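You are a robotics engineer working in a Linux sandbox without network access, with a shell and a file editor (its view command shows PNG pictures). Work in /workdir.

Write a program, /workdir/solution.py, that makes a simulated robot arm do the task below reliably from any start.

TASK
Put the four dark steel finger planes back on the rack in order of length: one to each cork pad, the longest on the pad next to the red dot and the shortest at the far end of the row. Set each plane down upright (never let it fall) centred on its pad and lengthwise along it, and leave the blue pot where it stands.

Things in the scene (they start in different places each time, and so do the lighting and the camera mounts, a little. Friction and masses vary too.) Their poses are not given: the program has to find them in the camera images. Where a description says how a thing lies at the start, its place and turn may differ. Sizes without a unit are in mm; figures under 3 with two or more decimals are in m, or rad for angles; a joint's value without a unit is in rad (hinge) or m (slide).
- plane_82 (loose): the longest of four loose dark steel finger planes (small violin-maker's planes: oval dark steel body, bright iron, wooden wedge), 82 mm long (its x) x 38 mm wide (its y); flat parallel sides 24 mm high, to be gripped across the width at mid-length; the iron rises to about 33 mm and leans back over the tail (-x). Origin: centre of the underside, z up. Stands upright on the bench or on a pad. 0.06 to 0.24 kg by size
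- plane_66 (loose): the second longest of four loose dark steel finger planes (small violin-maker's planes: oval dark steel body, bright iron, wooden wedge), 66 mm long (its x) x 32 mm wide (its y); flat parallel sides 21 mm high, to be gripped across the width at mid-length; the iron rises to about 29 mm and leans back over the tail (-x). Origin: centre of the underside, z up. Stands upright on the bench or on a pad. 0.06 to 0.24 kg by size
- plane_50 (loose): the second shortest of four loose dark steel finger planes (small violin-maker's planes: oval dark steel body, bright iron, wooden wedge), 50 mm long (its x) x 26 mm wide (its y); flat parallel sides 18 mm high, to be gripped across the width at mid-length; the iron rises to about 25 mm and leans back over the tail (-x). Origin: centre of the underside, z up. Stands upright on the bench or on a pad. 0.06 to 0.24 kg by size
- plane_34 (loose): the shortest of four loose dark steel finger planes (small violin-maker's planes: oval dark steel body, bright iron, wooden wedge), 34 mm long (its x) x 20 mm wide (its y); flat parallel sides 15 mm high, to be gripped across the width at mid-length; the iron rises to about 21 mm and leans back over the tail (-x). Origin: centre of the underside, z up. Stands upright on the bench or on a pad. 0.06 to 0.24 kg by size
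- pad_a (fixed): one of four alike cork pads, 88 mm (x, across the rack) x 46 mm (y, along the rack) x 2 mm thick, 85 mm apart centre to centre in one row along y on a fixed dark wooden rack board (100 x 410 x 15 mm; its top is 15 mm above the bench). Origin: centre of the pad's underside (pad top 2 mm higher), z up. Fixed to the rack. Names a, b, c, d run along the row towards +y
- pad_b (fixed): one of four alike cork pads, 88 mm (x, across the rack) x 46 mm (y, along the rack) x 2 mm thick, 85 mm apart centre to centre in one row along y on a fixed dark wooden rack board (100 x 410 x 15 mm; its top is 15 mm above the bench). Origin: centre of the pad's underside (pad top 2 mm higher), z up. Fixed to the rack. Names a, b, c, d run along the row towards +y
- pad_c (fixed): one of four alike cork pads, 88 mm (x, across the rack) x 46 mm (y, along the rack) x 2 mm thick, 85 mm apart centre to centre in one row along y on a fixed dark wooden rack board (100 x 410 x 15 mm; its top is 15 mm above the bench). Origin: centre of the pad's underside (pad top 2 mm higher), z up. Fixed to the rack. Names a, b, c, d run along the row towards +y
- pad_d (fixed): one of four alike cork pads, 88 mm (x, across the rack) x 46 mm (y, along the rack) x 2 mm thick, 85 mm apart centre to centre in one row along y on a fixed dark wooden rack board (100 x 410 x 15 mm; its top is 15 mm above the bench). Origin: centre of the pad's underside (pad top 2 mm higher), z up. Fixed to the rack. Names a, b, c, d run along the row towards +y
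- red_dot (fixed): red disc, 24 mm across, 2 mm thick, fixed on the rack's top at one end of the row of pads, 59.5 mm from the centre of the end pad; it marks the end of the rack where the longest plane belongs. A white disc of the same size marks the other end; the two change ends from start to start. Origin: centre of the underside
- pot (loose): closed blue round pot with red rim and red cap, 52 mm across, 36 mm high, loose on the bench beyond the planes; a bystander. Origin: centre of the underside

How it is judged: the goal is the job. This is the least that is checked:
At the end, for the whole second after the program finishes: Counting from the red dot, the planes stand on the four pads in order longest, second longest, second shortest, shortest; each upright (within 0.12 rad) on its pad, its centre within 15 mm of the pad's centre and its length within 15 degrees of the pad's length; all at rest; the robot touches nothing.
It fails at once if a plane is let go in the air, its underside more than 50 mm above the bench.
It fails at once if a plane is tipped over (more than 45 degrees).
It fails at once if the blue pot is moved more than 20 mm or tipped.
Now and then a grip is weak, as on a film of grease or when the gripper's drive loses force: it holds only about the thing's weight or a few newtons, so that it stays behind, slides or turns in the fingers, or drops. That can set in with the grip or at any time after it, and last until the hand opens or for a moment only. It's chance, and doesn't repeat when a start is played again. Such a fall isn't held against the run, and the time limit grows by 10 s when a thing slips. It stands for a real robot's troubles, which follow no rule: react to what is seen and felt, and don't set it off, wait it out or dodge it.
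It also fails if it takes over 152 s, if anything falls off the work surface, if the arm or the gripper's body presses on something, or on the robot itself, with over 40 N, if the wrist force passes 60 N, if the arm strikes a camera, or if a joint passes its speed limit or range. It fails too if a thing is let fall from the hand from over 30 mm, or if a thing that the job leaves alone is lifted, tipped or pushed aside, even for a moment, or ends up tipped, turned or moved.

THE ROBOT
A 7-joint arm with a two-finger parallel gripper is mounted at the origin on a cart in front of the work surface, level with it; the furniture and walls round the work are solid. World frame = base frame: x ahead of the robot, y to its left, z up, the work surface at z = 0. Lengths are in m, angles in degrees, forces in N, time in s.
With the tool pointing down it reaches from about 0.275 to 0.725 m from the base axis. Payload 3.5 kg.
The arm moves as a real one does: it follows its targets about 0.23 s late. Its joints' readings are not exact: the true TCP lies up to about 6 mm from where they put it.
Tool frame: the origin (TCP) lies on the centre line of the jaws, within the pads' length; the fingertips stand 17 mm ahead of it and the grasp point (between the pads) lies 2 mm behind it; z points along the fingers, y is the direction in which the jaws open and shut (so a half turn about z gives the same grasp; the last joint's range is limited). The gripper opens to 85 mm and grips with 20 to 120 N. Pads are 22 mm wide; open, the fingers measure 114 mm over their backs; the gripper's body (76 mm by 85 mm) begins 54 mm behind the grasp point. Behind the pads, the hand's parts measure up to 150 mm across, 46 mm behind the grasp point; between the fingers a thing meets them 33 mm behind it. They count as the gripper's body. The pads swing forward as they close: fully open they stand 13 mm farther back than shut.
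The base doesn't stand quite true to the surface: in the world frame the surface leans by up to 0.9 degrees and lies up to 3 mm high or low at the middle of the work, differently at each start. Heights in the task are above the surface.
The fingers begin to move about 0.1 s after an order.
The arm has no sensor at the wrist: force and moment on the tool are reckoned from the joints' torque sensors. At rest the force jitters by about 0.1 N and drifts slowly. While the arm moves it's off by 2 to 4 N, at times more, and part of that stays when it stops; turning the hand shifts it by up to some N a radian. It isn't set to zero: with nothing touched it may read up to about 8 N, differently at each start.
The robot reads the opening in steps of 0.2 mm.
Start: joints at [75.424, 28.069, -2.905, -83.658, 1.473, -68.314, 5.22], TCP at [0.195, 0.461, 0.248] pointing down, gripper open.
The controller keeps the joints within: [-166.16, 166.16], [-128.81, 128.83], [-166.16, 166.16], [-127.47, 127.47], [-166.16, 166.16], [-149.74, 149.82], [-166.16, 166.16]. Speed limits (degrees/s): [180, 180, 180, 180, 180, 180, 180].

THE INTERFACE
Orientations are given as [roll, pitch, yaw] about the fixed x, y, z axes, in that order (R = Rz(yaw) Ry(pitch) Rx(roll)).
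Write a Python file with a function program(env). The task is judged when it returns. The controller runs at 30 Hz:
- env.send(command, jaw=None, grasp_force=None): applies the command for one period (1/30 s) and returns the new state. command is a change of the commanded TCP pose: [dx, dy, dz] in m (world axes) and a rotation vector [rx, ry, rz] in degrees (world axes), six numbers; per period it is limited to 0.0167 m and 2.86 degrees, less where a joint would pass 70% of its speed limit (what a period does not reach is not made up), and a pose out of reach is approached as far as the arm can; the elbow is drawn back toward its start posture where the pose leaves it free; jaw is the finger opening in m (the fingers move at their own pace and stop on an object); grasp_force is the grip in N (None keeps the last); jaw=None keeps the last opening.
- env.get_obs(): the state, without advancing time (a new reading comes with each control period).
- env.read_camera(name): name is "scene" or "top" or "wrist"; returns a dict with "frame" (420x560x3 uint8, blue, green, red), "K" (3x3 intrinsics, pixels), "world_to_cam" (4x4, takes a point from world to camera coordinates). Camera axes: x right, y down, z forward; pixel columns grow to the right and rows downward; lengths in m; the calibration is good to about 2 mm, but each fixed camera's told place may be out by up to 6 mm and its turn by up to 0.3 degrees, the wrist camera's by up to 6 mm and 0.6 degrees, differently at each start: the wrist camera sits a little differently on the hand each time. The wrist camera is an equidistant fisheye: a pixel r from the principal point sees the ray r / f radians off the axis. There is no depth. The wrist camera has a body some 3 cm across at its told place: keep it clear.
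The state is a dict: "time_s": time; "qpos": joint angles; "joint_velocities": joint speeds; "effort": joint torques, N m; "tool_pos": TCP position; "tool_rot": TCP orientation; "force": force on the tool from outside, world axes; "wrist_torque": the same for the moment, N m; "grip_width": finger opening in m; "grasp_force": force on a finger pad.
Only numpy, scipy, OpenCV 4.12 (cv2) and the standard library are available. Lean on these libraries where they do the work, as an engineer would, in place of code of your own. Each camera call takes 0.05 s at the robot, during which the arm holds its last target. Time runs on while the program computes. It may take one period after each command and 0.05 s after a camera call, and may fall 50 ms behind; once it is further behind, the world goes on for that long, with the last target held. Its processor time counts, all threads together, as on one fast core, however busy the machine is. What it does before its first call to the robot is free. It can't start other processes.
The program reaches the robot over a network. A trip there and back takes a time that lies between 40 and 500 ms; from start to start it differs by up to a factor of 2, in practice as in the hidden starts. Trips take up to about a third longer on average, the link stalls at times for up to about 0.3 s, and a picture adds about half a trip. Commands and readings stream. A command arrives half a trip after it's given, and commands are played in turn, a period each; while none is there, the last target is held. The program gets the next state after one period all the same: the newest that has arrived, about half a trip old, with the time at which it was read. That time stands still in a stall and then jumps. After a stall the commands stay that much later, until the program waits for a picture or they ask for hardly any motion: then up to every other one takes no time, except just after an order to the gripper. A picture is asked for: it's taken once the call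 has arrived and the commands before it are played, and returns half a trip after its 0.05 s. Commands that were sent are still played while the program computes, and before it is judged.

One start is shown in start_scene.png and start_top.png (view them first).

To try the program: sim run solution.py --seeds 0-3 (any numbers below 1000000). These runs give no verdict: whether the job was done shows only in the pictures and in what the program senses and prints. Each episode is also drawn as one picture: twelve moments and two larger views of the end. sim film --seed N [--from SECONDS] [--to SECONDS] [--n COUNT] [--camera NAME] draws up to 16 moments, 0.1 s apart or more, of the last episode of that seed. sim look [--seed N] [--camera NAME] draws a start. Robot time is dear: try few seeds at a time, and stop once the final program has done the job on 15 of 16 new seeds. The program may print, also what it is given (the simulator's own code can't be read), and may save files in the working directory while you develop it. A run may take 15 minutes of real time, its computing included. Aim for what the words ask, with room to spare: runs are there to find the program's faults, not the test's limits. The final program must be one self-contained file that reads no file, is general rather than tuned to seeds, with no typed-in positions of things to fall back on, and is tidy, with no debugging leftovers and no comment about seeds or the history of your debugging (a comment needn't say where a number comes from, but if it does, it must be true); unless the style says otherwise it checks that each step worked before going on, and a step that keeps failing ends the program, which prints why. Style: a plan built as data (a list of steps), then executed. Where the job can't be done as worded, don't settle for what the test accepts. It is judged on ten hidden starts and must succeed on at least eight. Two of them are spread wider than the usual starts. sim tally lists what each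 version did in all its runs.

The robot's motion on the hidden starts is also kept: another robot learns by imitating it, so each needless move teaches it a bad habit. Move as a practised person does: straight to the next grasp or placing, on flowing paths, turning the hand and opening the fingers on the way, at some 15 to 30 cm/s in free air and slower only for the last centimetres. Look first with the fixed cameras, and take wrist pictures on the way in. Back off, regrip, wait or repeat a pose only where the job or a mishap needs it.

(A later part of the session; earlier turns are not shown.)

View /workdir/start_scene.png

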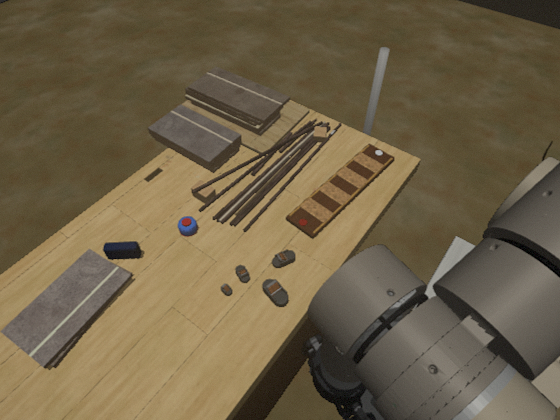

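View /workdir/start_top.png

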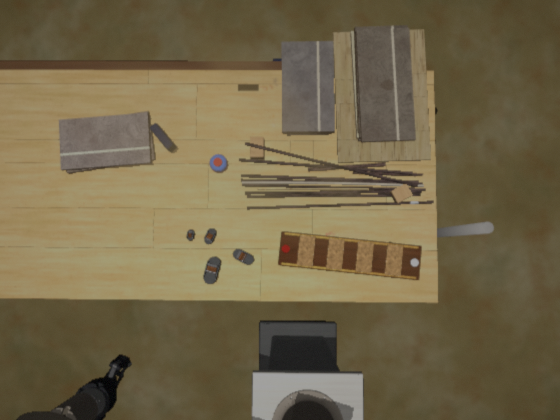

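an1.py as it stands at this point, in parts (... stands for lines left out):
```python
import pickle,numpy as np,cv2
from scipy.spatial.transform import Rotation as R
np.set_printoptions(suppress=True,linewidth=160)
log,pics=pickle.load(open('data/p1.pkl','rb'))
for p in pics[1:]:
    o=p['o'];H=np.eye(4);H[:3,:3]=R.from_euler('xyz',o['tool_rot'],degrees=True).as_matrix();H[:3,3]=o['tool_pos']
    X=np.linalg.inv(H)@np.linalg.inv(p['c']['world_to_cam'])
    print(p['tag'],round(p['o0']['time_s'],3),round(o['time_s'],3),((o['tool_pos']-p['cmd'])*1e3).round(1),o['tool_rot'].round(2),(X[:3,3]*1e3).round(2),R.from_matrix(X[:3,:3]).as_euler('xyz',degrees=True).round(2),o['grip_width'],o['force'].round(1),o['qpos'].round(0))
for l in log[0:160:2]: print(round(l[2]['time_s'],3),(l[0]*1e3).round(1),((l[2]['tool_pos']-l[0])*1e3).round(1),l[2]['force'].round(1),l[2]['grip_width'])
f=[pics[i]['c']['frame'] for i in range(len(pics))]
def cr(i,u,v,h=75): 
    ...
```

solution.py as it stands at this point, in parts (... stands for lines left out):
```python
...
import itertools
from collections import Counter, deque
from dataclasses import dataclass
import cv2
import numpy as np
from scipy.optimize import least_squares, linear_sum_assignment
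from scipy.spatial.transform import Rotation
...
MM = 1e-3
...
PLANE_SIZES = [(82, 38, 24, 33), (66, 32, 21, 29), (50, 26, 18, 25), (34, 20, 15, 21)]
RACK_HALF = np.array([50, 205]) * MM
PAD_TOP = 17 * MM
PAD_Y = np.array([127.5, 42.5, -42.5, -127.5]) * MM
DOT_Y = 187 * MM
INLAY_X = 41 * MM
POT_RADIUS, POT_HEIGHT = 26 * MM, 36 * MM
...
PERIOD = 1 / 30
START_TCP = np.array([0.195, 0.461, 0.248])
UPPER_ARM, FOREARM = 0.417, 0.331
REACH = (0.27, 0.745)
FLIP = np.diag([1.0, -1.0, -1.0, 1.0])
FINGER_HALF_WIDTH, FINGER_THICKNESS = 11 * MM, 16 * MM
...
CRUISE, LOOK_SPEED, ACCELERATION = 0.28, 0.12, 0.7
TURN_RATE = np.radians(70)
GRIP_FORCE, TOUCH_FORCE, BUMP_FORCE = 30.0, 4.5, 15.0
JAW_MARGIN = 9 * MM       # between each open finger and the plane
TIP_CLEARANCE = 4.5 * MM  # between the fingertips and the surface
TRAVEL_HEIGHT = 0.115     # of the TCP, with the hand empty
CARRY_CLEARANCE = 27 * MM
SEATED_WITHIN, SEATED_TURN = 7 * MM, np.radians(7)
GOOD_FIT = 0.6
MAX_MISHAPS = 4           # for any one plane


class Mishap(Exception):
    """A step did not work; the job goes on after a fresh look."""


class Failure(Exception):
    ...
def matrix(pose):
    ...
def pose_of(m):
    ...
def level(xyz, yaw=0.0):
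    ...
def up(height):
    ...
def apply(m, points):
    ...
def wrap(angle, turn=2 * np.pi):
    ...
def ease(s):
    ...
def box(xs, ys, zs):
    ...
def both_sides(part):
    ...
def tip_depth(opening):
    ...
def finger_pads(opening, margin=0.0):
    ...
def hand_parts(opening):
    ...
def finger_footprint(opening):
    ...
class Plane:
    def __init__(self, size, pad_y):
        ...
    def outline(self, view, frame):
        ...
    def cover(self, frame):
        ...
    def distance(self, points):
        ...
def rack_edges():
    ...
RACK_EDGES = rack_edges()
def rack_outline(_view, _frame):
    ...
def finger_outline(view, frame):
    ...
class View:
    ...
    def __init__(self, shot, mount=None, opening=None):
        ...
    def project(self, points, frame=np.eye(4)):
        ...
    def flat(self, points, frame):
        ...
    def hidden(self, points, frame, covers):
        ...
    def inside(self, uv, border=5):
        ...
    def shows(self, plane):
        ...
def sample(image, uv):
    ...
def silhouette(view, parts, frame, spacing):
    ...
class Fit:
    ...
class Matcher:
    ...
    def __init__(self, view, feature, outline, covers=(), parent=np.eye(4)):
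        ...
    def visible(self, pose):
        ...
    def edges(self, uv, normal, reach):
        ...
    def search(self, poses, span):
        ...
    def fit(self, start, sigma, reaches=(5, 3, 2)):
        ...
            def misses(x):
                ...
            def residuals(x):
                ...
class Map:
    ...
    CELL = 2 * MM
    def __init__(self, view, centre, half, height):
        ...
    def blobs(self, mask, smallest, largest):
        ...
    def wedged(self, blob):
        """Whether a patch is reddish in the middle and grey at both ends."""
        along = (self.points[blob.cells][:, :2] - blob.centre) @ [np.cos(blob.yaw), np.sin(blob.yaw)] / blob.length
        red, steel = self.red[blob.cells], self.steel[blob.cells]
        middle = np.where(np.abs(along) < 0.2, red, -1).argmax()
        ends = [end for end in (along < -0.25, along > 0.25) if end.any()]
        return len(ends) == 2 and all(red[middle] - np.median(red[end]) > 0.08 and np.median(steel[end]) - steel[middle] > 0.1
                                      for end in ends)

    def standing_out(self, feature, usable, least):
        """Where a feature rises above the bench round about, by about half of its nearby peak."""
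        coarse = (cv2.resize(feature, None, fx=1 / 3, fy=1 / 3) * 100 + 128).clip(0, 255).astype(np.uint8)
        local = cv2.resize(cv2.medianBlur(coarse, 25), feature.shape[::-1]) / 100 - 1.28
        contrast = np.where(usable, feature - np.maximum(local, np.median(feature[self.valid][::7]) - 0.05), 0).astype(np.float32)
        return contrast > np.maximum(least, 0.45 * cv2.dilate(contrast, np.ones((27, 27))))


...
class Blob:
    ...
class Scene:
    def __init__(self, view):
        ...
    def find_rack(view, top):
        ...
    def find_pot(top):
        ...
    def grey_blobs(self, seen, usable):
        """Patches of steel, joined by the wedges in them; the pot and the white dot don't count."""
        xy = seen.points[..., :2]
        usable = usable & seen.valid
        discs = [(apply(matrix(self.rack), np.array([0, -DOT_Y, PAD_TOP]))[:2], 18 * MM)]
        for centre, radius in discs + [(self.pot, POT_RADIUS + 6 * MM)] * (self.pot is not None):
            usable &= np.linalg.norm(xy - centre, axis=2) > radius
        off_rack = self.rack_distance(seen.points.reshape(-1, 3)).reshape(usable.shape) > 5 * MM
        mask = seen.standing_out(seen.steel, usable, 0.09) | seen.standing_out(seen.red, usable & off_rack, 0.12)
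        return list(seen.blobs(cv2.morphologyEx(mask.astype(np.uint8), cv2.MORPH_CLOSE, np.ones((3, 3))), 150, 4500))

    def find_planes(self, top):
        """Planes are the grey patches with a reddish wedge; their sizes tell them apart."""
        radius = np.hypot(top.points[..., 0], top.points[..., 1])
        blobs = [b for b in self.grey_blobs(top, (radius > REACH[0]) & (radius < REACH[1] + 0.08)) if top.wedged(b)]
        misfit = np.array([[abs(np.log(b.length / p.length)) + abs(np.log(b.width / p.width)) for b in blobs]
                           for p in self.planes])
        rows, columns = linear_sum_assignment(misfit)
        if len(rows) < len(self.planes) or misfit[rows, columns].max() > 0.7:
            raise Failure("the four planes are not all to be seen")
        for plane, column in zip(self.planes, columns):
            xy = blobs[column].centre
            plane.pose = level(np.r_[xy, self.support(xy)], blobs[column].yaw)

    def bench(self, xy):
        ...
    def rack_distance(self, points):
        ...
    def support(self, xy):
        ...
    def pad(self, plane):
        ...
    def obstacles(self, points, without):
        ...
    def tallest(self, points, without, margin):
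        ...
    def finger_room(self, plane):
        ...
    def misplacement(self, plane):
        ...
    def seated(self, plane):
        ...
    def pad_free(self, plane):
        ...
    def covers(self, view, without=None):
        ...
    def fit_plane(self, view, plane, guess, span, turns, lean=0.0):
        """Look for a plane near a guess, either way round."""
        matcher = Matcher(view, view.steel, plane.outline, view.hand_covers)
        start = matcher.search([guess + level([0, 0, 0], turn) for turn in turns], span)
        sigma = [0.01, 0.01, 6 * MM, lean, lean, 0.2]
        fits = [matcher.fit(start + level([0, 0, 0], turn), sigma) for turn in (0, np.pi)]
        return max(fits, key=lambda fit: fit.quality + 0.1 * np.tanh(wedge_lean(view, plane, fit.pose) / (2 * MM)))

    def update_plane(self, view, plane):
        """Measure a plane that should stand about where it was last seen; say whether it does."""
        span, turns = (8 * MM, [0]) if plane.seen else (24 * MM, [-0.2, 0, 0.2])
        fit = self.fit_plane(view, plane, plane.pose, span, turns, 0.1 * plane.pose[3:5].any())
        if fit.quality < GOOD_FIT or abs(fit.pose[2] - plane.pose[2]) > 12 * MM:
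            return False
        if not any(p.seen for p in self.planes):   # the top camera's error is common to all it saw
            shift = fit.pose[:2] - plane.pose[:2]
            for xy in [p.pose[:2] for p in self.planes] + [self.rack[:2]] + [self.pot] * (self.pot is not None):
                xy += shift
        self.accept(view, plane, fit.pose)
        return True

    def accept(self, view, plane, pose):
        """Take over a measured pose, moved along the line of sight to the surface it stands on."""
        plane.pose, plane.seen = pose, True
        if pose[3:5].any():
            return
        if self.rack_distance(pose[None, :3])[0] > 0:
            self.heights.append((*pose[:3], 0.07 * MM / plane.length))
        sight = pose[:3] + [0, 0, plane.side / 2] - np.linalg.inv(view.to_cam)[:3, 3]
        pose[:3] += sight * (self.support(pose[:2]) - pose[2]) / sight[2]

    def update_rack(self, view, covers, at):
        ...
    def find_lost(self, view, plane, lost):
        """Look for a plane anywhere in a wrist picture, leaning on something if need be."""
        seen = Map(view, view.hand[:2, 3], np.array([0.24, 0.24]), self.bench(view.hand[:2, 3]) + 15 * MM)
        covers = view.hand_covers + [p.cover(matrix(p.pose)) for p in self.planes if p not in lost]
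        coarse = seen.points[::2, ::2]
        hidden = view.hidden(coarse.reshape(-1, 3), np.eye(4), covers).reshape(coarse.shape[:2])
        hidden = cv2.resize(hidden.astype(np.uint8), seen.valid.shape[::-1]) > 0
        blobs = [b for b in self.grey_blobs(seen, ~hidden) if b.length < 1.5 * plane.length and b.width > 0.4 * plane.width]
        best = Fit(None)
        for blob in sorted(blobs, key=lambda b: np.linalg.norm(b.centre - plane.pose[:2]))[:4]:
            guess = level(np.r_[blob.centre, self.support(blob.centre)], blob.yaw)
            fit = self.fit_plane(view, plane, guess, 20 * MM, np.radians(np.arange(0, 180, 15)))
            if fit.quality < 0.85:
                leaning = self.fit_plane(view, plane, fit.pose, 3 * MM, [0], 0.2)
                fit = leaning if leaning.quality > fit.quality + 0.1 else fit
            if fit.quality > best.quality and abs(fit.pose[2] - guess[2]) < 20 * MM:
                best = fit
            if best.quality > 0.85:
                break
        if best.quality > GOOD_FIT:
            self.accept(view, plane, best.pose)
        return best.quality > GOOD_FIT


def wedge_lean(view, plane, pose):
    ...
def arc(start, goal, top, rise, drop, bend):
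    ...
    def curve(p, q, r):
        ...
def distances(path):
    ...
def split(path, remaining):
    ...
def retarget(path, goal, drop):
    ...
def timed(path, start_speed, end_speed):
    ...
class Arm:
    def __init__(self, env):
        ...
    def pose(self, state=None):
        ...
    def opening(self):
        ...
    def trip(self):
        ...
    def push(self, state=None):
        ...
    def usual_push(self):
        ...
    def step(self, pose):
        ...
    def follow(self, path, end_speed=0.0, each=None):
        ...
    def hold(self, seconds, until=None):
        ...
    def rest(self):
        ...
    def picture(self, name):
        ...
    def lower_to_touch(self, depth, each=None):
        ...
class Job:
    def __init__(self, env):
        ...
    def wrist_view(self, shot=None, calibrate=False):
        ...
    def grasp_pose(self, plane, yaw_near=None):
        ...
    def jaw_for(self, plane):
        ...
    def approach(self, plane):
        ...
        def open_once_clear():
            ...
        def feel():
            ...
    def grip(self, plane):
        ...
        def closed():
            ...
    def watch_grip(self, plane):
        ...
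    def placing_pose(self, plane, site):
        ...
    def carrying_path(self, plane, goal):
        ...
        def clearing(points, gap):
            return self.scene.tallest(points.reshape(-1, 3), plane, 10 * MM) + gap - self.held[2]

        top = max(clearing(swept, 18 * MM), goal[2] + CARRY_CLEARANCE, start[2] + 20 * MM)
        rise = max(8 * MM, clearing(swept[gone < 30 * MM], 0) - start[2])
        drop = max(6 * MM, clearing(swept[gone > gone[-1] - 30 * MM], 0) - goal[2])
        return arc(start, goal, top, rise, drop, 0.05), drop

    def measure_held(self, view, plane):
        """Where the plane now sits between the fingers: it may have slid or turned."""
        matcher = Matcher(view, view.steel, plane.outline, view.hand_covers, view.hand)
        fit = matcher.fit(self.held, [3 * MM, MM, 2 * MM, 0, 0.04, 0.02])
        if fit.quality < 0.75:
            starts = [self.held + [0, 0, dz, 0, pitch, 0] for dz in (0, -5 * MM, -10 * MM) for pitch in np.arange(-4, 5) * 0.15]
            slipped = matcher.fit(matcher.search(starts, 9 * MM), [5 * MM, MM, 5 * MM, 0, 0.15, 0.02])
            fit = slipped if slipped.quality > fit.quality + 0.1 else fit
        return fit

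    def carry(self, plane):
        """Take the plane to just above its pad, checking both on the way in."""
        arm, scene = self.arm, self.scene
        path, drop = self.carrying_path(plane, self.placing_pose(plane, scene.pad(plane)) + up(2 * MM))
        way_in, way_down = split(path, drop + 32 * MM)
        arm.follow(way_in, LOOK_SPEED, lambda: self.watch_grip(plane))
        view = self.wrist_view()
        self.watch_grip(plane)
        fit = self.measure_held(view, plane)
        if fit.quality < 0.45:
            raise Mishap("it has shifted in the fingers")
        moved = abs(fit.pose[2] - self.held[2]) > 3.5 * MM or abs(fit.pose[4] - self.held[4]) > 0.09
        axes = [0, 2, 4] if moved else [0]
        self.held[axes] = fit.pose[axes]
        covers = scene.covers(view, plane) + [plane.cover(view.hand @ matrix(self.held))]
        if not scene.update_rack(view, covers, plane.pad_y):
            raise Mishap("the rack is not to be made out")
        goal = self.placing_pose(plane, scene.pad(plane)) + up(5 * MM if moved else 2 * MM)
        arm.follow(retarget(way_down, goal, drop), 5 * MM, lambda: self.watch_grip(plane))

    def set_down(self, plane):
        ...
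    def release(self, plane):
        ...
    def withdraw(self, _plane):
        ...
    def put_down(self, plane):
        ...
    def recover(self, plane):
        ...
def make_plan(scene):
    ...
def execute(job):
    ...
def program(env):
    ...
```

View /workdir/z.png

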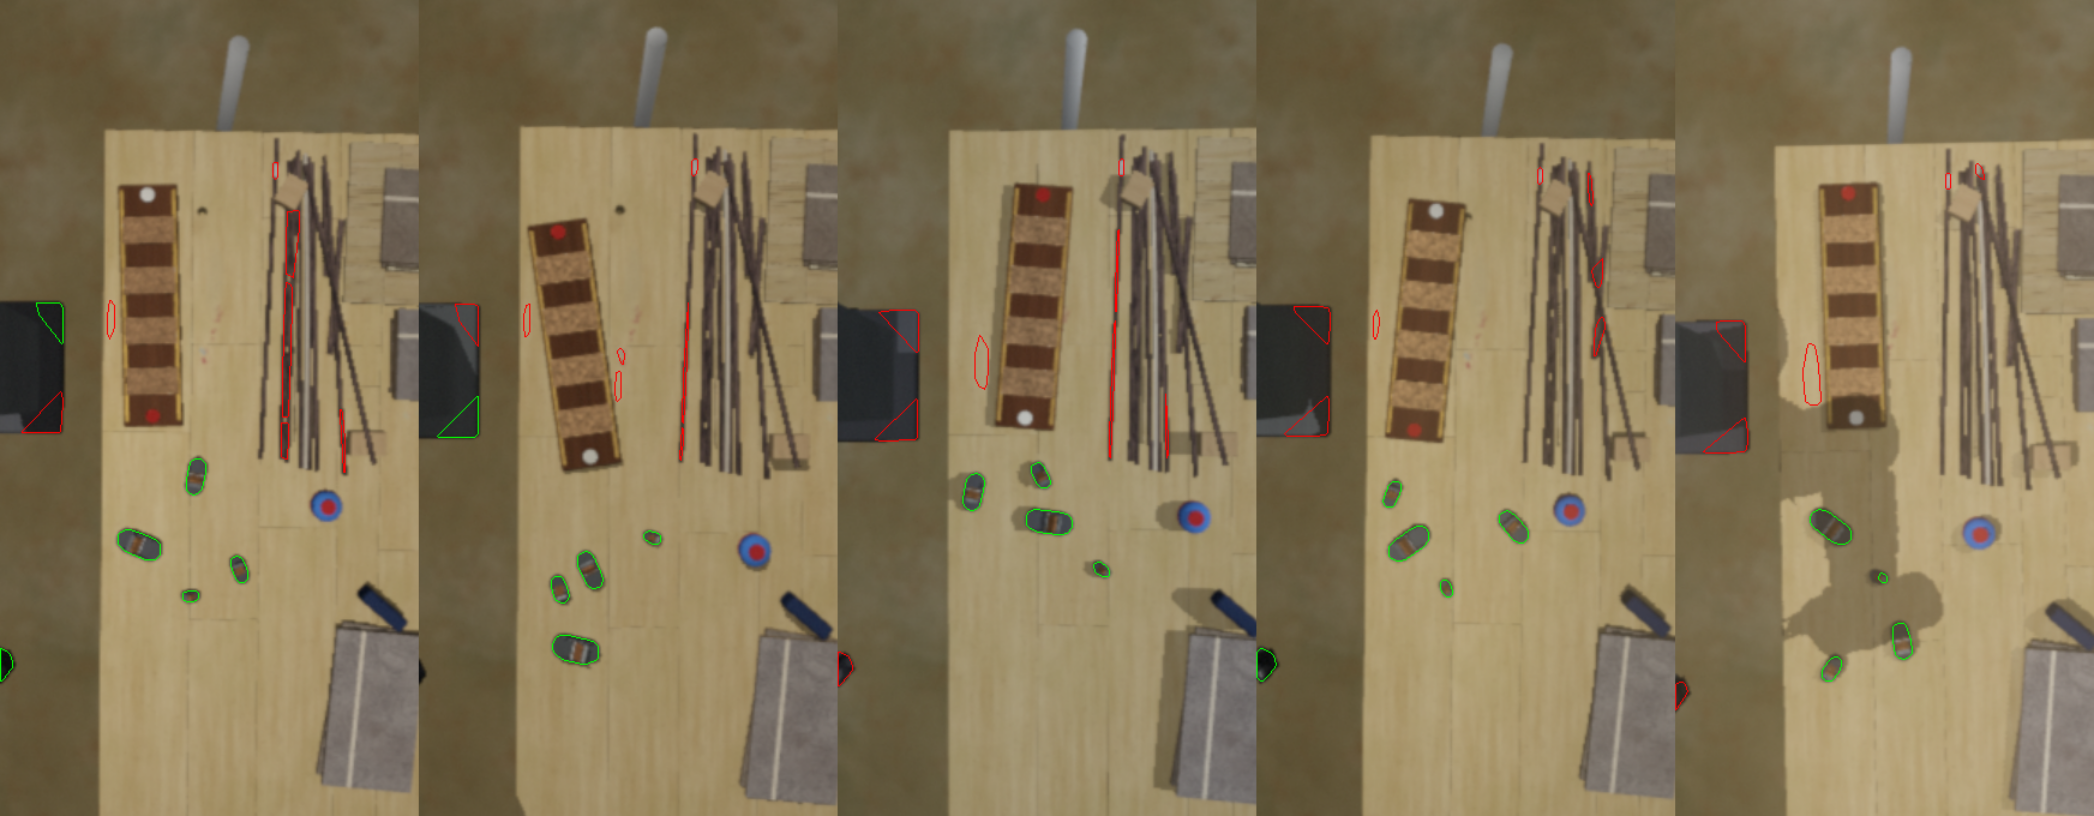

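```bash
cd /workdir; python3 - <<'E'
s=open('solution.py').read()
a=s.index('        red, steel = self.red[blob.cells]'); b=s.index('    def standing_out')
s=s[:a]+'''        red, ends = self.red[blob.cells], (along < -0.25, along > 0.25)
        if not all(end.any() for end in ends):
            return False
        wedge = np.percentile(red[np.abs(along) < 0.25], 85)
        return wedge > max(0.15, *(np.median(red[end]) + 0.06 for end in ends))

'''+s[b:]
s=s.replace("standing_out(seen.steel, usable, 0.09)","standing_out(seen.steel, usable, 0.075)").replace("usable & off_rack, 0.12)","usable & off_rack, 0.09)").replace(".max() > 0.7:",".max() > 1.2:")
s=s.replace('''        if fit.quality < GOOD_FIT or abs(fit.pose[2] - plane.pose[2])''','''        if fit.quality < 0.8 and not plane.seen:
            fit = max(fit, self.fit_plane(view, plane, plane.pose, span, ALL_TURNS), key=lambda f: f.quality)
        if fit.quality < GOOD_FIT or abs(fit.pose[2] - plane.pose[2])''')
s=s.replace("20 * MM, np.radians(np.arange(0, 180, 15)))","20 * MM, ALL_TURNS)").replace("GOOD_FIT = 0.6\n","GOOD_FIT = 0.6\nALL_TURNS = np.radians(np.arange(0, 180, 15))\n")
open('solution.py','w').write(s)
E
python3 t_top.py
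cat > t3.py <<'E'
from solution import *
import pickle,time
np.set_printoptions(suppress=True,linewidth=160,precision=2)
log,pics=pickle.load(open('data/p1.pkl','rb'))
class A: pass
j=Job.__new__(Job);j.arm=A();o=pics[1]['o'];j.told_mount=np.linalg.inv(pics[1]['c']['world_to_cam']@matrix(np.r_[o['tool_pos'],np.radians(o['tool_rot'])])@FLIP);j.mount_errors=[]
sc=Scene(View(pics[0]['c']))
for p in pics[1:]:
    j.arm.opening=p['o']['grip_width'];t=time.process_time();v=j.wrist_view(p['c'],True);print(p['tag'],np.array(j.mount_errors[-1])*1e3,round(time.process_time()-t,3))
    for pl in sc.planes:
        if v.shows(pl):
            t=time.process_time();ok=sc.update_plane(v,pl);t=time.process_time()-t
            print('   ',pl.name,ok,pl.pose[:3]*1e3,np.degrees(wrap(pl.pose[5])).round(1),'z',round(sc.heights[-1][2]*1e3,1) if ok else None,'wedge',round(wedge_lean(v,pl,pl.pose)*1e3,1),round(wedge_lean(v,pl,pl.pose+level([0,0,0],np.pi))*1e3,1),round(t,3))
    if p['tag'] in 'PQ': print('  rack',sc.update_rack(v,sc.covers(v),0),sc.rack*1e3)
    if p['tag'] in ('Aside2',):
        pl=sc.planes[0];pl.pose=pl.pose+[.1,.05,0,0,0,1];t=time.process_time();print('lost',sc.find_lost(v,pl,[pl]),pl.pose*1e3,time.process_time()-t)
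E
python3 t3.py
```

```text
5 [[-2.0, 2.0], [-3.0, 2.0], [-4.0, -0.0], [-3.0, -2.0]] 24 1.0 0.21 1.0 True r 0.732 [85, 89, 46, 92] ['34', '50', '66', '82'] 0.0
5 [[-0.0, 6.0], [-2.0, 3.0], [-1.0, -1.0], [-2.0, 1.0]] 55 0.99 0.21 0.99 True r 0.714 [24, 27, 27, 22] ['82', '66', '50', '34'] 0.0
5 [[-1.0, 2.0], [-1.0, -1.0], [-1.0, -2.0], [-3.0, -1.0]] 75 0.98 0.18 0.99 True r 0.68 [47, 14, 72, 26] ['34', '50', '66', '82'] 0.0
5 [[-1.0, 1.0], [-3.0, 2.0], [-2.0, 1.0], [-4.0, -0.0]] 78 0.99 0.23 0.99 True r 0.713 [79, 34, 88, 89] ['82', '66', '50', '34'] 0.0
5 [[-1.0, 2.0], [-2.0, 1.0], [-2.0, -1.0], [-3.0, -1.0]] 93 0.98 0.21 0.99 True r 0.692 [184, 48, 95, 47] ['82', '66', '50', '34'] 0.0
5 [[-0.0, 2.0], [-0.0, 0.0], [-3.0, 0.0], [-2.0, 0.0]] 95 1.0 0.19 0.99 True r 0.726 [47, 50, 39, 134] ['82', '66', '50', '34'] 0.0
[[-1.27600704  2.06214319]
 [-1.90806815  1.28016048]
 [-2.61836592  0.19767793]
 [-2.83468643 -0.6713079 ]] [[1.23752963 1.27846356]
 [1.02349633 1.0639273 ]
 [0.90021648 1.07020829]
 [0.75321359 1.14997895]]
start [-3.93 -2.14  4.35] 0.048
    plane_82 True [475.46 245.18  -7.42] -131.8 z -7.6 wedge 4.1 -4.1 0.095
    plane_66 True [572.12 383.27  -5.66] -11.4 z -5.4 wedge 0.4 -0.4 0.093
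    plane_50 True [510.57 509.57  -3.34] -130.7 z -2.6 wedge 0.0 0.0 0.047
    plane_34 True [473.27 412.51  -4.92] 102.4 z -5.5 wedge 0.9 -0.9 0.021
moving [-3.8  -2.17  4.68] 0.008
    plane_66 True [572.78 385.49  -2.04] -13.2 z 3.7 wedge 2.5 -2.5 0.02
    plane_50 True [510.   513.05   0.81] -130.7 z 5.4 wedge 0.0 0.0 0.019
    plane_34 True [472.52 414.56  -1.89] 106.9 z 2.5 wedge 0.4 -0.4 0.02
B [-3.77 -2.15  4.7 ] 0.007
    plane_66 True [571.7  384.99  -0.2 ] -13.0 z 3.5 wedge 3.2 -3.1 0.019
    plane_34 True [471.87 414.95  -1.89] 108.7 z -3.9 wedge 1.2 -1.2 0.018
Blow [-3.77 -2.15  4.7 ] 0.001
    plane_66 True [571.52 384.66   0.6 ] -13.2 z 3.9 wedge 3.2 -3.1 0.02
    plane_34 True [471.43 415.44  -1.66] -72.0 z 0.3 wedge -1.5 1.5 0.021
moving [-3.77 -2.15  4.7 ] 0.002
    plane_82 True [471.51 247.14  -3.17] -130.7 z 0.6 wedge 3.6 -3.6 0.023
    plane_66 True [568.94 385.86   1.47] -13.2 z 4.6 wedge 2.5 -2.5 0.02
    plane_34 True [468.87 417.11  -0.45] -73.9 z 2.8 wedge -1.2 1.2 0.02
A [-3.77 -2.15  4.7 ] 0.002
    plane_82 True [471.75 247.28  -1.62] -130.9 z 1.6 wedge 3.6 -3.6 0.022
    plane_34 True [468.98 416.79   0.23] 105.5 z 4.0 wedge 1.6 -1.6 0.019
Alow [-3.77 -2.15  4.7 ] 0.002
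    plane_82 True [471.96 247.01  -0.78] -130.9 z 1.8 wedge 3.6 -3.6 0.021
    plane_34 True [468.98 416.7    0.59] -74.4 z 2.8 wedge -1.2 1.2 0.022
Aside [-3.77 -2.15  4.7 ] 0.002
    plane_82 True [473.37 248.16  -0.33] -130.4 z 1.5 wedge 4.1 -4.1 0.022
Aside2 [-3.77 -2.15  4.7 ] 0.001
    plane_82 True [473.89 248.52   0.18] -131.0 z 2.9 wedge 5.0 -5.0 0.019
    plane_34 True [471.05 419.27   1.04] 106.9 z 4.3 wedge 1.2 -1.2 0.018
lost True [ 473.93  248.48    0.56    0.      0.   3997.03] 0.0767937700000001
moving [-3.77 -2.15  4.7 ] 0.002
P [-3.77 -2.15  4.7 ] 0.002
  rack True [ 503.73  -61.67    0.45   17.63   -8.3  6105.51]
moving [-3.77 -2.15  4.7 ] 0.002
Q [-3.77 -2.15  4.7 ] 0.002
  rack True [ 503.31  -63.57    3.09   19.4    -6.11 6104.7 ]
Qlow [-3.77 -2.15  4.7 ] 0.002
touch [-3.77 -2.15  4.7 ] 0.001
```

```bash
cd /workdir; python3 - <<'E'
s=open('solution.py').read()
s=s.replace('''        if self.rack_distance(pose[None, :3])[0] > 0:
            self.heights.append((*pose[:3], 0.07 * MM / plane.length))
        sight = pose[:3] + [0, 0, plane.side / 2] - np.linalg.inv(view.to_cam)[:3, 3]
''','''        sight = pose[:3] + [0, 0, plane.side / 2] - np.linalg.inv(view.to_cam)[:3, 3]
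        if self.rack_distance(pose[None, :3])[0] > 0:   # a depth from apparent size
            self.heights.append((*pose[:3], 0.0014 * (sight @ sight) / plane.length))
''')
s=s.replace("np.tanh(wedge_lean(view, plane, fit.pose) / (2 * MM))","np.tanh(wedge_lean(view, plane, fit.pose) * (plane.length - 0.05) * 3e4)")
open('solution.py','w').write(s)
E
cat > hooks.py <<'E'

import pickle, os, time, traceback
np.set_printoptions(suppress=True,linewidth=200,precision=1)
LOG=dict(steps=[],pics=[],marks=[])
def _f(p): return np.r_[p[:3]*1e3,np.degrees(p[3:])]
class Env:
    def __init__(s,e): s.e=e
    def get_obs(s): return s.e.get_obs()
    def send(s,c,jaw=None,grasp_force=None):
        o=s.e.send(c,jaw=jaw,grasp_force=grasp_force);LOG['steps'].append((c,jaw,o));return o
    def read_camera(s,n):
        c=s.e.read_camera(n);LOG['pics'].append(dict(name=n,c=c,o=s.e.get_obs(),mark=LOG['marks'][-1] if LOG['marks'] else None));return c
def _wrap(cls,name,after):
    f=getattr(cls,name)
    def g(self,*a,**k):
        if cls is Job and name in('approach','carry','release','withdraw','recover','grip','set_down'): LOG['marks'].append((name,a[0] and a[0].name,len(LOG['steps']),a[0] and a[0].pose.copy(),None if self.held is None else self.held.copy()))
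        r=f(self,*a,**k);after(self,r,*a);return r
    setattr(cls,name,g)
T=lambda j:round(j.arm.state['time_s'],1)
_wrap(Job,'__init__',lambda j,r,*a:print('start',T(j),'trip',round(j.arm.trip,2),'mount',np.array(j.mount_errors)*1e3,'read',j.arm.state['tool_pos']*1e3))
_wrap(Scene,'fit_plane',lambda s,r,v,p,*a:print('   fit',p.name,_f(r.pose),round(r.quality,2)))
_wrap(Scene,'update_rack',lambda s,r,*a:print('   rack',r,_f(s.rack)))
_wrap(Job,'approach',lambda j,r,p:None)
_wrap(Job,'grip',lambda j,r,p:print(T(j),'grip',p.name,round(j.arm.opening*1e3,1),'held',_f(j.held),'err',_f(j.arm.pose()-j.arm.target)[[0,1,2,5]],'dFz',round(j.arm.push()-LOG['steps'][-30][2]['force'][2],1)))
_wrap(Job,'measure_held',lambda j,r,v,p:print('   held',_f(r.pose),round(r.quality,2)))
_wrap(Job,'carry',lambda j,r,p:None)
_wrap(Job,'set_down',lambda j,r,p:print(T(j),'touch-pred',round((j.arm.pose()[2]-j.placing_pose(p,j.scene.pad(p))[2])*1e3,1),'steps',len(LOG['steps'])-LOG['marks'][-1][2]))
_wrap(Job,'release',lambda j,r,p:print(T(j),'released',_f(p.pose-j.scene.pad(p))[[0,1,2,5]],'peak dFz',round(np.ptp([s[2]['force'][2] for s in LOG['steps'][-30:]]),1)))
_wrap(Job,'withdraw',lambda j,r,p:print(T(j),'final',[np.array(j.scene.misplacement(p))*[1e3,57.3] for p in j.scene.planes],np.array(j.mount_errors)*1e3))
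_wrap(Job,'recover',lambda j,r,p:print(T(j),'recovered',p and _f(p.pose)))
_program=program
def program(env):
    try: _program(Env(env))
    except Exception: traceback.print_exc(file=__import__('sys').stdout)
    finally:
        q=LOG['pics'][0]['c']['world_to_cam'];fn='data/r%06d.pkl'%(abs(q[0,3])*1e8%1e6);pickle.dump(LOG,open(fn,'wb'));print(fn)
E
cat > go.sh <<'E'
cat solution.py hooks.py $2 > dbg.py; sim run dbg.py --seeds $1
E
sh go.sh 0-1
```

```text
seed 0: ran (35.13 s, 0.35 s of it while the program computed)
  peaks (forces smoothed over 0.04 s; joint_speed as a share of its limit): {'wrist_N': 38.16, 'joint_speed': 0.32}
  printed:
    start 0.2 trip 0.04 mount [[-3.9 -2.1  4.3]] read [192.7 458.2 246.1]
       fit plane_34 [470.7 411.6   2.    0.    0.  287.2] 1.0
       fit plane_66 [568.9 382.    1.7   0.    0.  347.6] 1.0
       fit plane_50 [506.6 507.    5.8   0.    0.  230.4] 0.97
    3.2 grip plane_34 19.1 held [  0.6   0.  -23.2   0.    0.  180. ] err [-0.  -0.6  1.6  0. ] dFz 9.5
       held [ -0.5   0.8 -23.8   0.    2.9 180.9] 1.0
       rack True [503.7 -63.4   3.    1.   -0.3 349.9]
    7.6 touch-pred -3.0 steps 35
    8.0 released [ -0.2  -0.2  -3.3 182.3] peak dFz 19.1
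       fit plane_50 [506.6 507.6   4.7   0.    0.  229.8] 0.91
    12.3 grip plane_50 25.2 held [  -0.2    0.   -23.4    0.    -0.1 -180. ] err [ 0.7 -0.4  2.  -0.1] dFz 5.0
       held [  -1.5    0.6  -22.8    0.     0.9 -179. ] 1.0
       rack True [504.  -62.7   2.4   1.1  -0.4 349.8]
    16.7 touch-pred -3.1 steps 38
    17.2 released [  -0.    -0.3   -2.3 -179.2] peak dFz 28.6
       fit plane_66 [568.  384.4   3.3   0.    0.  347.5] 0.96
    20.9 grip plane_66 31.4 held [ -0.4   0.  -22.8   0.    0.1  -0. ] err [ 0.4  0.2  1.9 -0. ] dFz 2.9
       held [  0.9   0.1 -20.3   0.   -1.8   1.2] 0.98
       rack True [503.9 -62.1   1.1   1.   -0.4 349.8]
    25.0 touch-pred -2.4 steps 46
    25.6 released [-0.3 -0.4 -0.8  0.8] peak dFz 35.9
       fit plane_82 [473.3 248.3   2.4   0.    0.  229.1] 0.99
    28.8 grip plane_82 37.4 held [  -0.1    0.   -21.8    0.    -0.1 -180. ] err [ 0.4 -0.2  1.6 -0. ] dFz 9.4
       held [  -0.1    0.3  -21.4    0.     1.3 -179.7] 0.94
       rack True [504.  -61.3   0.5   1.1  -0.6 349.8]
    31.8 touch-pred -1.4 steps 30
    32.4 released [  -0.4   -0.3   -1.4 -179.4] peak dFz 29.5
       rack True [504.3 -61.6   1.5   1.1  -0.6 349.8]
       fit plane_82 [ 526.5   64.9   17.5    0.     0.  -189.6] 0.96
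       fit plane_66 [512.  -19.8  17.7   0.    0.   -9.9] 1.0
       fit plane_50 [ 497.5 -104.6   14.8    0.     0.  -191.3] 0.89
       fit plane_34 [ 480.7 -192.4    8.9    0.     0.   170.1] 0.97
    33.7 final [array([0.8, 0.5]), array([0.8, 0.2]), array([2.3, 1.2]), array([3.6, 0.3])] [[-3.9 -2.1  4.3]
     [-4.1 -2.1  4.3]
     [-4.1 -2.1  4.1]]
    Done: the four planes stand on their pads in order.
    data/r117431.pkl
seed 1: ran (35.08 s, 0.37 s of it while the program computed)
  peaks (forces smoothed over 0.04 s; joint_speed as a share of its limit): {'wrist_N': 28.16, 'joint_speed': 0.48}
  printed:
    start 0.4 trip 0.09 mount [[-3.1  3.5  3.6]] read [193.4 461.2 248. ]
       fit plane_34 [617.1 364.    0.1   0.    0.  101.2] 0.95
    3.9 grip plane_34 19.1 held [  0.6   0.  -23.4   0.    0.    0. ] err [ 0.5 -0.5  1.7 -0.1] dFz 14.2
       held [ -2.4   0.8 -25.6   0.    1.6   1.4] 1.0
       rack True [455.2 -62.    3.   -0.    0.3   9.1]
    7.8 touch-pred -1.2 steps 27
    8.3 released [ 0.7 -0.1 -2.4  0.4] peak dFz 15.7
       fit plane_50 [ 439.7  293.1   -0.9    0.     0.  -158.2] 0.98
       fit plane_66 [ 527.2  337.8   -0.8    0.     0.  -143.2] 0.93
    12.1 grip plane_50 25.2 held [  -0.3    0.   -23.     0.    -0.1 -180. ] err [ 0.3  0.   1.6 -0. ] dFz 17.3
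       held [  -0.8    0.6  -22.6    0.     0.4 -179.3] 0.9
       rack True [455.2 -61.3   2.9   0.1   0.3   9. ]
    16.0 touch-pred -3.5 steps 44
    16.5 released [   0.3   -0.3   -2.3 -179.3] peak dFz 28.8
       fit plane_66 [ 526.1  336.7   -0.6    0.     0.  -142.7] 0.99
       fit plane_82 [674.1 266.1  -1.6   0.    0.  283.2] 0.9
    20.1 grip plane_66 31.4 held [  -0.1    0.   -22.7    0.    -0.1 -180. ] err [ 0.4 -0.4  1.8 -0.1] dFz 12.3
       held [  -0.8    0.4  -21.9    0.    -0.5 -179.5] 0.96
       rack True [455.3 -60.5   2.7   0.2   0.2   9.1]
    23.9 touch-pred -3.0 steps 41
    24.3 released [   0.1   -0.3   -1.9 -179.9] peak dFz 29.8
       fit plane_82 [674.1 266.   -2.4   0.    0.  283.7] 0.99
    27.9 grip plane_82 37.4 held [ -0.4   0.  -20.2   0.    0.   -0. ] err [-0.6 -0.6 -0.1 -0.1] dFz 1.2
       held [  0.2   0.  -19.5   0.    0.6   0.5] 1.0
       rack True [455.2 -59.9   2.5   0.5   0.2   9. ]
    31.8 touch-pred -3.0 steps 40
    32.2 released [ 0.1 -0.3 -2.6  0.1] peak dFz 30.9
       rack True [455.4 -60.3   2.9   0.2   0.1   9.1]
       fit plane_82 [435.6  66.4  16.4   0.    0.    9.4] 0.95
       fit plane_66 [ 449.4  -18.2   17.4    0.     0.  -171. ] 0.92
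       fit plane_50 [ 463.  -103.6   15.5    0.     0.  -170.4] 0.85
       fit plane_34 [ 477.2 -187.2   17.3    0.     0.    10.4] 0.96
    33.6 final [array([1.2, 0.4]), array([1.4, 0. ]), array([2.2, 0.6]), array([2.8, 1.4])] [[-3.1  3.5  3.6]
     [-4.4  4.2  1.6]
     [-3.4  3.8  2.8]]
    Done: the four planes stand on their pads in order.
    data/r597423.pkl
seed 0 drawn, picture: /workdir/pics/film_4_0.png
seed 1 drawn, picture: /workdir/pics/film_4_1.png
2 run
```

View /workdir/pics/film_4_1.png

```bash
cd /workdir; cat > tr.py <<'E'
import pickle,sys,numpy as np
np.set_printoptions(suppress=True,linewidth=200,precision=1)
L=pickle.load(open(sys.argv[1],'rb'));S=L['steps'];cmd=np.cumsum([s[0][:3] for s in S],0)+[.195,.461,.248]
M={m[2]:m[:2] for m in L['marks']}
for i,(c,j,o) in enumerate(S):
    if float(sys.argv[2])<o['time_s']<float(sys.argv[3]) and (i%int(sys.argv[4])==0 or i in M): print(round(o['time_s'],2),'cmd',cmd[i]*1e3,'v',round(np.linalg.norm(c[:3])*30,3),'err',(o['tool_pos']-cmd[i])*1e3,'F',o['force'],'w',round(o['grip_width']*1e3,1),round(o['grasp_force'],1),M.get(i,''))
E
python3 tr.py data/r597423.pkl 10.3 17 2
```

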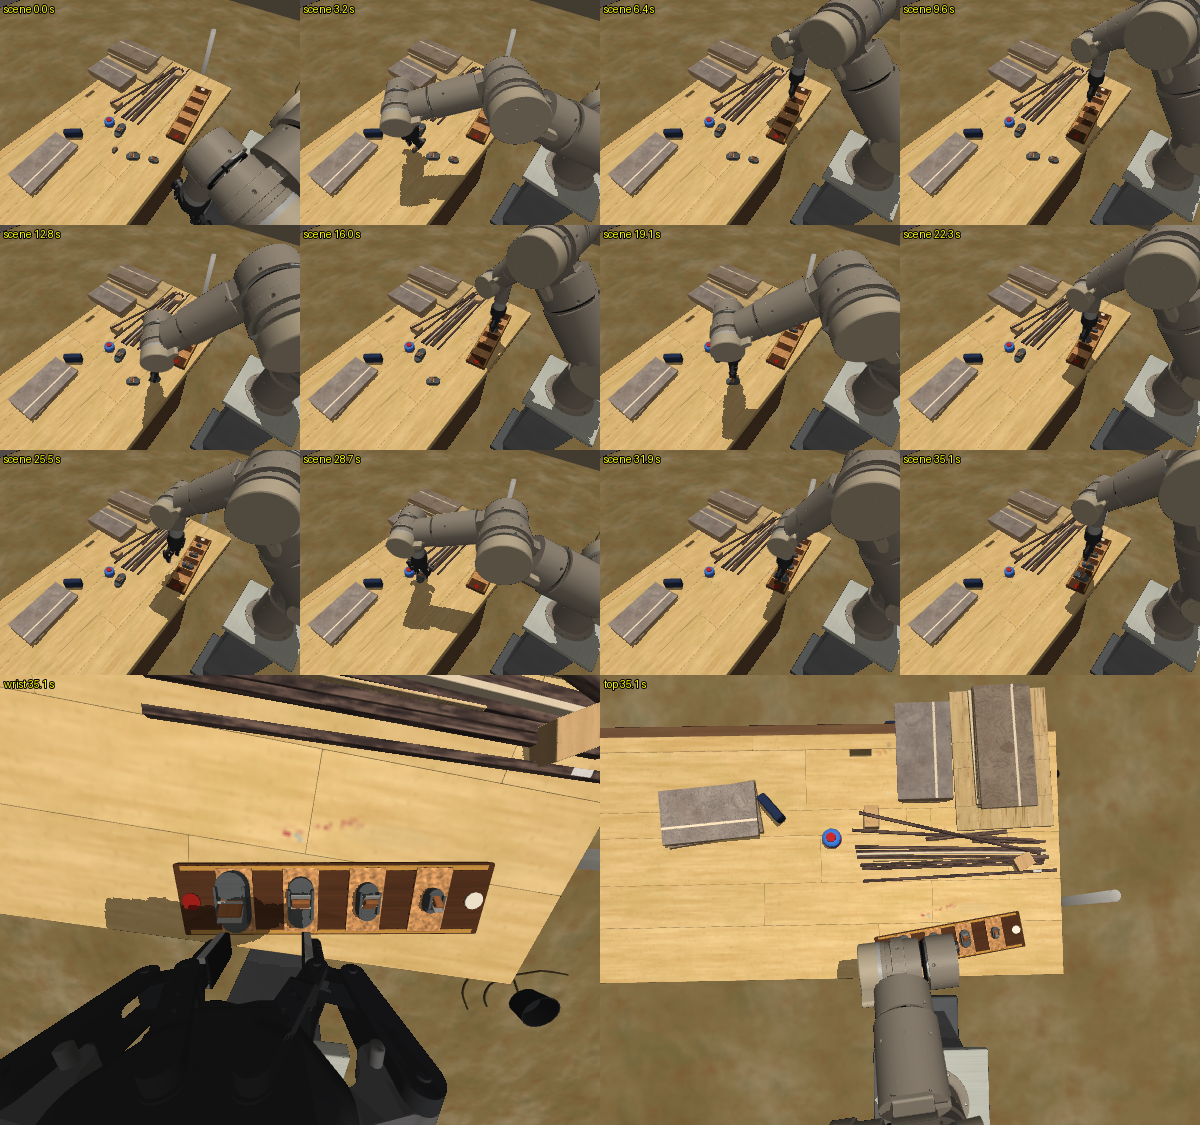

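```text
10.36 cmd [445.7 233.2 112.1] v 0.272 err [  7.9 -96.3   5.9] F [-3.1 -5.8 -1.8] w 44.0 0.0 
10.43 cmd [444.4 249.8 108.3] v 0.247 err [  7.5 -92.4   9.7] F [-3.6 -4.8 -1. ] w 44.0 0.0 
10.49 cmd [443.3 263.8 102.8] v 0.219 err [  7.4 -90.4  15.1] F [-3.2 -4.5 -0.2] w 44.0 0.0 
10.57 cmd [442.5 274.4  96.4] v 0.175 err [  6.7 -80.3  21.1] F [-4.  -5.4 -1.9] w 44.0 0.0 
10.63 cmd [442.  281.3  90. ] v 0.13 err [  6.  -69.   26.1] F [-4.  -5.4 -1.2] w 44.0 0.0 
10.97 cmd [441.3 287.1  81.9] v 0.16 err [ -0.1 -13.3  13.3] F [-3.6 -4.1 -2. ] w 44.0 0.0 
11.03 cmd [440.5 291.2  71.1] v 0.183 err [  0.7 -15.4  22.2] F [-2.8 -4.4 -1.9] w 44.0 0.0 
11.08 cmd [439.9 292.9  58.5] v 0.197 err [  1.6 -15.8  33.8] F [-3.2 -4.5 -1.5] w 44.0 0.0 
11.17 cmd [439.9 293.   47.3] v 0.157 err [  2.7 -13.4  43.4] F [-2.9 -6.2  0.1] w 44.0 0.0 
11.23 cmd [439.9 293.   38.8] v 0.118 err [ 2.8 -9.6 47.2] F [-4.  -6.6 -0.4] w 44.0 0.0 
11.3 cmd [439.9 293.   32.6] v 0.088 err [ 2.2 -5.3 45.6] F [-3.2 -6.1 -1.1] w 44.0 0.0 
11.38 cmd [439.9 293.   27.9] v 0.065 err [ 2.  -1.6 39.1] F [-1.9 -3.8 -0.5] w 44.0 0.0 
11.43 cmd [439.9 293.   24.4] v 0.049 err [ 1.1 -1.  34.4] F [-3.  -5.3 -0.8] w 44.0 0.0 
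11.48 cmd [439.9 293.   22. ] v 0.029 err [-0.  -1.3 27.9] F [-2.7 -5.7 -1. ] w 44.0 0.0 
11.56 cmd [439.9 293.   20.8] v 0.018 err [-0.9 -1.  20. ] F [-3.4 -4.4 -1.3] w 44.0 0.0 
11.59 cmd [439.9 293.   20.8] v 0.0 err [-1.  -0.7 16.8] F [-3.1 -4.5 -1.1] w 44.0 0.0 ('grip', 'plane_50')
11.62 cmd [439.9 293.   20.8] v 0.0 err [-1.  -0.3 14.1] F [-3.3 -5.2 -1.8] w 44.0 0.0 
11.7 cmd [439.9 293.   20.8] v 0.0 err [-0.7  0.   9.1] F [-3.9 -5.3 -1.7] w 44.0 0.0 
11.78 cmd [439.9 293.   20.8] v 0.0 err [-0.5 -0.1  5.5] F [-3.8 -4.9 -2.5] w 44.0 0.0 
11.82 cmd [439.9 293.   20.8] v 0.0 err [-0.5 -0.2  3.8] F [-4.2 -5.6 -1.8] w 44.0 0.0 
11.89 cmd [439.9 293.   20.8] v 0.0 err [-0.4 -0.2  2.4] F [-3.4 -5.9 -1.9] w 39.3 0.0 
11.97 cmd [439.9 293.   20.8] v 0.0 err [-0.2 -0.3  1.6] F [-3. -7. -1.] w 27.1 0.0 
12.03 cmd [439.9 293.   20.8] v 0.0 err [0.3 0.1 1.8] F [-3.4 -6.4 -1.5] w 25.2 30.0 
12.1 cmd [439.9 293.   21.6] v 0.023 err [0.5 0.2 0.9] F [-3.8 -5.6  5.5] w 25.2 30.9 ('carry', 'plane_50')
12.16 cmd [439.9 293.   24.1] v 0.052 err [ 0.5  0.2 -1.6] F [-4.  -6.1  6.2] w 25.2 31.0 
12.24 cmd [439.9 293.   28.9] v 0.079 err [ 0.5  0.2 -6.4] F [-4.6 -5.8  9.1] w 25.2 31.4 
12.31 cmd [439.9 292.6  36. ] v 0.117 err [  0.5   0.6 -13.5] F [-5.  -5.7 10.2] w 25.2 31.5 
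12.37 cmd [440.  290.5  45.8] v 0.162 err [  0.3   2.6 -23.3] F [-5.3 -5.8 10.7] w 25.2 31.6 
12.43 cmd [440.4 285.   56.5] v 0.181 err [ -0.4   8.  -33.9] F [-3.1 -6.1 -1.5] w 25.2 30.0 
12.5 cmd [440.9 275.8  64.6] v 0.185 err [ -2.4  16.1 -40.2] F [-3.6 -5.2 -2.8] w 25.2 30.0 
12.57 cmd [441.6 263.5  69.7] v 0.206 err [ -3.4  28.2 -40. ] F [-3.5 -4.3 -2.6] w 25.2 30.0 
12.63 cmd [442.4 248.2  71.9] v 0.242 err [ -4.3  43.3 -34.6] F [-4.4 -3.2 -2.7] w 25.2 30.0 
12.69 cmd [443.4 230.2  72. ] v 0.276 err [ -4.4  59.5 -26.3] F [-4.3 -2.8 -3. ] w 25.2 30.0 
12.77 cmd [444.5 211.8  72. ] v 0.276 err [ -3.5  71.  -15.8] F [-5.1 -3.1 -2.4] w 25.2 30.0 
12.83 cmd [445.5 193.5  72. ] v 0.276 err [-3.3 79.9 -8.8] F [-1.8 -3.9 -2.3] w 25.2 30.0 
12.9 cmd [446.6 175.1  72. ] v 0.276 err [-4.1 86.3 -4.4] F [-2.2 -2.2 -2.9] w 25.2 30.0 
12.96 cmd [447.6 156.7  72. ] v 0.276 err [-5.1 91.5 -2.4] F [-3.1 -3.2 -2.1] w 25.2 30.0 
13.04 cmd [448.6 138.4  72. ] v 0.276 err [-4.9 89.3 -0.7] F [-3.6 -3.4 -1.7] w 25.2 30.0 
13.1 cmd [449.7 120.   72. ] v 0.276 err [-5.  92.5 -0. ] F [-4.4 -3.3 -2.7] w 25.2 30.0 
13.18 cmd [450.7 101.6  72. ] v 0.276 err [-4.9 90.8  0.5] F [-4.7 -4.1 -2.2] w 25.2 30.0 
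13.24 cmd [451.7  83.3  72. ] v 0.276 err [-4.9 91.1  0.8] F [-2.8 -2.9 -2.8] w 25.2 30.0 
13.3 cmd [452.8  64.9  72. ] v 0.276 err [-5.  93.6  0.9] F [-4.  -3.1 -2.2] w 25.2 30.0 
13.37 cmd [453.8  46.5  72. ] v 0.276 err [-5.  93.7  1. ] F [-3.2 -4.2 -2.2] w 25.2 30.0 
13.44 cmd [454.8  28.2  72. ] v 0.276 err [-4.9 91.5  1.1] F [-3.5 -2.2 -2.8] w 25.2 30.0 
13.49 cmd [455.9   9.8  72. ] v 0.276 err [-5.2 96.1  1.1] F [-4.3 -3.3 -1.6] w 25.2 30.0 
13.57 cmd [456.9  -8.6  72. ] v 0.276 err [-5.2 93.9  1.2] F [-4.  -4.4 -3.1] w 25.2 30.0 
13.63 cmd [457.9 -26.9  72. ] v 0.276 err [-5.2 94.   1.2] F [-4.  -4.1 -2.7] w 25.2 30.0 
13.7 cmd [458.9 -44.9  72. ] v 0.265 err [-5.3 93.7  1.2] F [-4.3 -3.3 -3.5] w 25.2 30.0 
13.77 cmd [459.8 -60.4  71.9] v 0.22 err [-5.2 90.8  1.3] F [-2.8 -3.5 -4.7] w 25.2 30.0 
13.83 cmd [460.5 -72.7  71.1] v 0.175 err [-5.  84.9  2.1] F [-4.2 -2.9 -2.9] w 25.2 30.0 
13.91 cmd [461.  -82.   69.6] v 0.13 err [-5.3 73.3  3.7] F [-5.6 -3.8 -3.7] w 25.2 30.0 
14.16 cmd [461.7 -91.3  66.7] v 0.156 err [-3.2 23.4  6.5] F [-4.5 -4.5 -2. ] w 25.2 30.0 
14.24 cmd [462.3 -98.7  61.9] v 0.123 err [-3.8 21.5 10.4] F [-3.9 -4.1 -2.2] w 25.2 30.0 
14.31 cmd [ 462.6 -102.2   56.4] v 0.092 err [-3.5 22.5 15.2] F [-5.3 -3.8 -2.4] w 25.2 30.0 
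14.38 cmd [ 462.7 -103.2   51.6] v 0.068 err [-2.6 21.8 19.1] F [-5.7 -2.6 -2.4] w 25.2 30.0 
14.45 cmd [ 462.7 -103.2   47.9] v 0.052 err [-2.1 16.2 20.5] F [-5.9 -2.9 -2.7] w 25.2 30.0 
14.52 cmd [ 462.7 -103.2   45.6] v 0.024 err [-1.5  9.9 19.2] F [-5.2 -3.7 -2.1] w 25.2 30.0 
14.58 cmd [ 462.7 -103.2   44.6] v 0.006 err [-1.3  5.3 15.6] F [-4.  -3.7 -2. ] w 25.2 30.0 ('set_down', 'plane_50')
14.66 cmd [ 462.7 -103.2   44.3] v 0.006 err [-1.4  2.5 10.8] F [-4.9 -3.7 -2.2] w 25.2 30.0 
14.72 cmd [ 462.7 -103.2   43.9] v 0.006 err [-1.2  1.3  7.5] F [-4.  -4.1 -1.5] w 25.2 30.0 
14.78 cmd [ 462.7 -103.2   43.5] v 0.006 err [-0.8  0.7  5.5] F [-4.5 -4.3 -1.8] w 25.2 30.0 
14.85 cmd [ 462.7 -103.2   43.1] v 0.006 err [-0.4  0.2  4.1] F [-4.5 -3.4 -1.7] w 25.2 30.0 
14.92 cmd [ 462.7 -103.2   42.8] v 0.006 err [-0.1 -0.2  3.4] F [-5.3 -3.  -1.5] w 25.2 30.0 
14.99 cmd [ 462.7 -103.2   42.4] v 0.006 err [ 0.2 -0.4  3.1] F [-5.  -3.9 -1.5] w 25.2 30.0 
15.05 cmd [ 462.7 -103.2   42. ] v 0.006 err [ 0.4 -0.4  3. ] F [-5.4 -3.8 -1.6] w 25.2 30.0 
15.12 cmd [ 462.7 -103.2   41.6] v 0.006 err [ 0.5 -0.4  2.9] F [-5.5 -4.7 -1.2] w 25.2 30.0 
15.18 cmd [ 462.7 -103.2   41.2] v 0.006 err [ 0.5 -0.4  2.8] F [-5.3 -4.6 -1.3] w 25.2 30.0 
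15.25 cmd [ 462.7 -103.2   40.9] v 0.006 err [ 0.5 -0.5  2.7] F [-5.1 -4.5 -2. ] w 25.2 30.0 
15.3 cmd [ 462.7 -103.2   40.5] v 0.006 err [ 0.5 -0.5  2.7] F [-5.2 -4.4 -1.9] w 25.2 30.0 
15.39 cmd [ 462.7 -103.2   40.1] v 0.006 err [-0.  -0.4  2.3] F [-4.8 -4.7 -1.9] w 25.2 30.0 
15.45 cmd [ 462.7 -103.2   39.7] v 0.006 err [-0.2 -0.5  2.3] F [-4.5 -4.9 -1.7] w 25.2 30.0 
15.52 cmd [ 462.7 -103.2   39.4] v 0.006 err [-0.2 -0.5  2.3] F [-4.6 -5.  -1.9] w 25.2 30.0 
15.53 cmd [ 462.7 -103.2   39. ] v 0.006 err [-0.2 -0.5  2.6] F [-4.5 -4.8 -1.9] w 25.2 30.0 
15.64 cmd [ 462.7 -103.2   38.6] v 0.006 err [-0.3 -0.5  2.3] F [-5.  -5.2 -2.2] w 25.2 30.0 
15.72 cmd [ 462.7 -103.2   38.2] v 0.006 err [-0.3 -0.5  2.2] F [-5.1 -5.  -2.1] w 25.2 30.0 
15.78 cmd [ 462.7 -103.2   37.8] v 0.006 err [-0.4 -0.5  2.2] F [-5.3 -4.7 -2.4] w 25.2 30.0 
15.85 cmd [ 462.7 -103.2   37.5] v 0.006 err [-0.4 -0.5  2.3] F [-5.5 -4.7 -2.2] w 25.2 30.0 
15.92 cmd [ 462.7 -103.2   37.1] v 0.006 err [-0.4 -0.5  2.3] F [-5.7 -4.3 -1.3] w 25.2 30.2 
15.98 cmd [ 462.7 -103.2   36.7] v 0.006 err [-0.3 -0.5  2.6] F [-7.1 -3.4  5.1] w 25.2 30.9 
16.05 cmd [ 462.7 -103.2   39.4] v 0.0 err [-0.3 -0.5 -0. ] F [-8.5 -2.1 12. ] w 25.2 31.7 ('release', 'plane_50')
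16.12 cmd [ 462.7 -103.2   39.4] v 0.0 err [-0.3 -0.5 -0.1] F [-10.   -1.1  19.1] w 25.2 32.6 
16.18 cmd [ 462.7 -103.2   39.4] v 0.0 err [-0.3 -0.5 -0.1] F [-11.1  -0.3  24.6] w 25.2 33.3 
16.26 cmd [ 462.7 -103.2   39.4] v 0.0 err [-0.3 -0.5 -0.1] F [-11.4  -0.2  25.9] w 25.2 33.4 
16.56 cmd [ 462.7 -103.2   40.1] v 0.023 err [-0.6 -0.3 -1.4] F [-5.3 -4.8 -1.4] w 44.0 0.0 ('approach', 'plane_66')
16.62 cmd [ 462.7 -103.2   42.6] v 0.053 err [-1.1 -0.1 -4.4] F [-5.6 -4.1 -1.7] w 44.0 0.0 
16.68 cmd [ 462.7 -103.2   47.5] v 0.08 err [-1.  -0.3 -9. ] F [-5.7 -4.7 -1. ] w 44.0 0.0 
16.76 cmd [ 462.7 -103.2   54.7] v 0.118 err [ -1.1  -0.1 -15.9] F [-5.7 -4.6 -1.5] w 44.0 0.0 
16.82 cmd [ 462.7 -103.2   64.8] v 0.164 err [ -1.2  -0.  -25.3] F [-5.9 -4.7 -1.8] w 44.0 0.0 
16.89 cmd [ 462.8 -102.5   76.7] v 0.172 err [ -1.8  -0.9 -35.6] F [-5.3 -4.7 -2.4] w 44.0 0.0 
16.96 cmd [463.4 -98.7  86.7] v 0.163 err [ -2.8  -4.7 -42.9] F [-5.9 -4.4 -2.8] w 44.0 0.0
```

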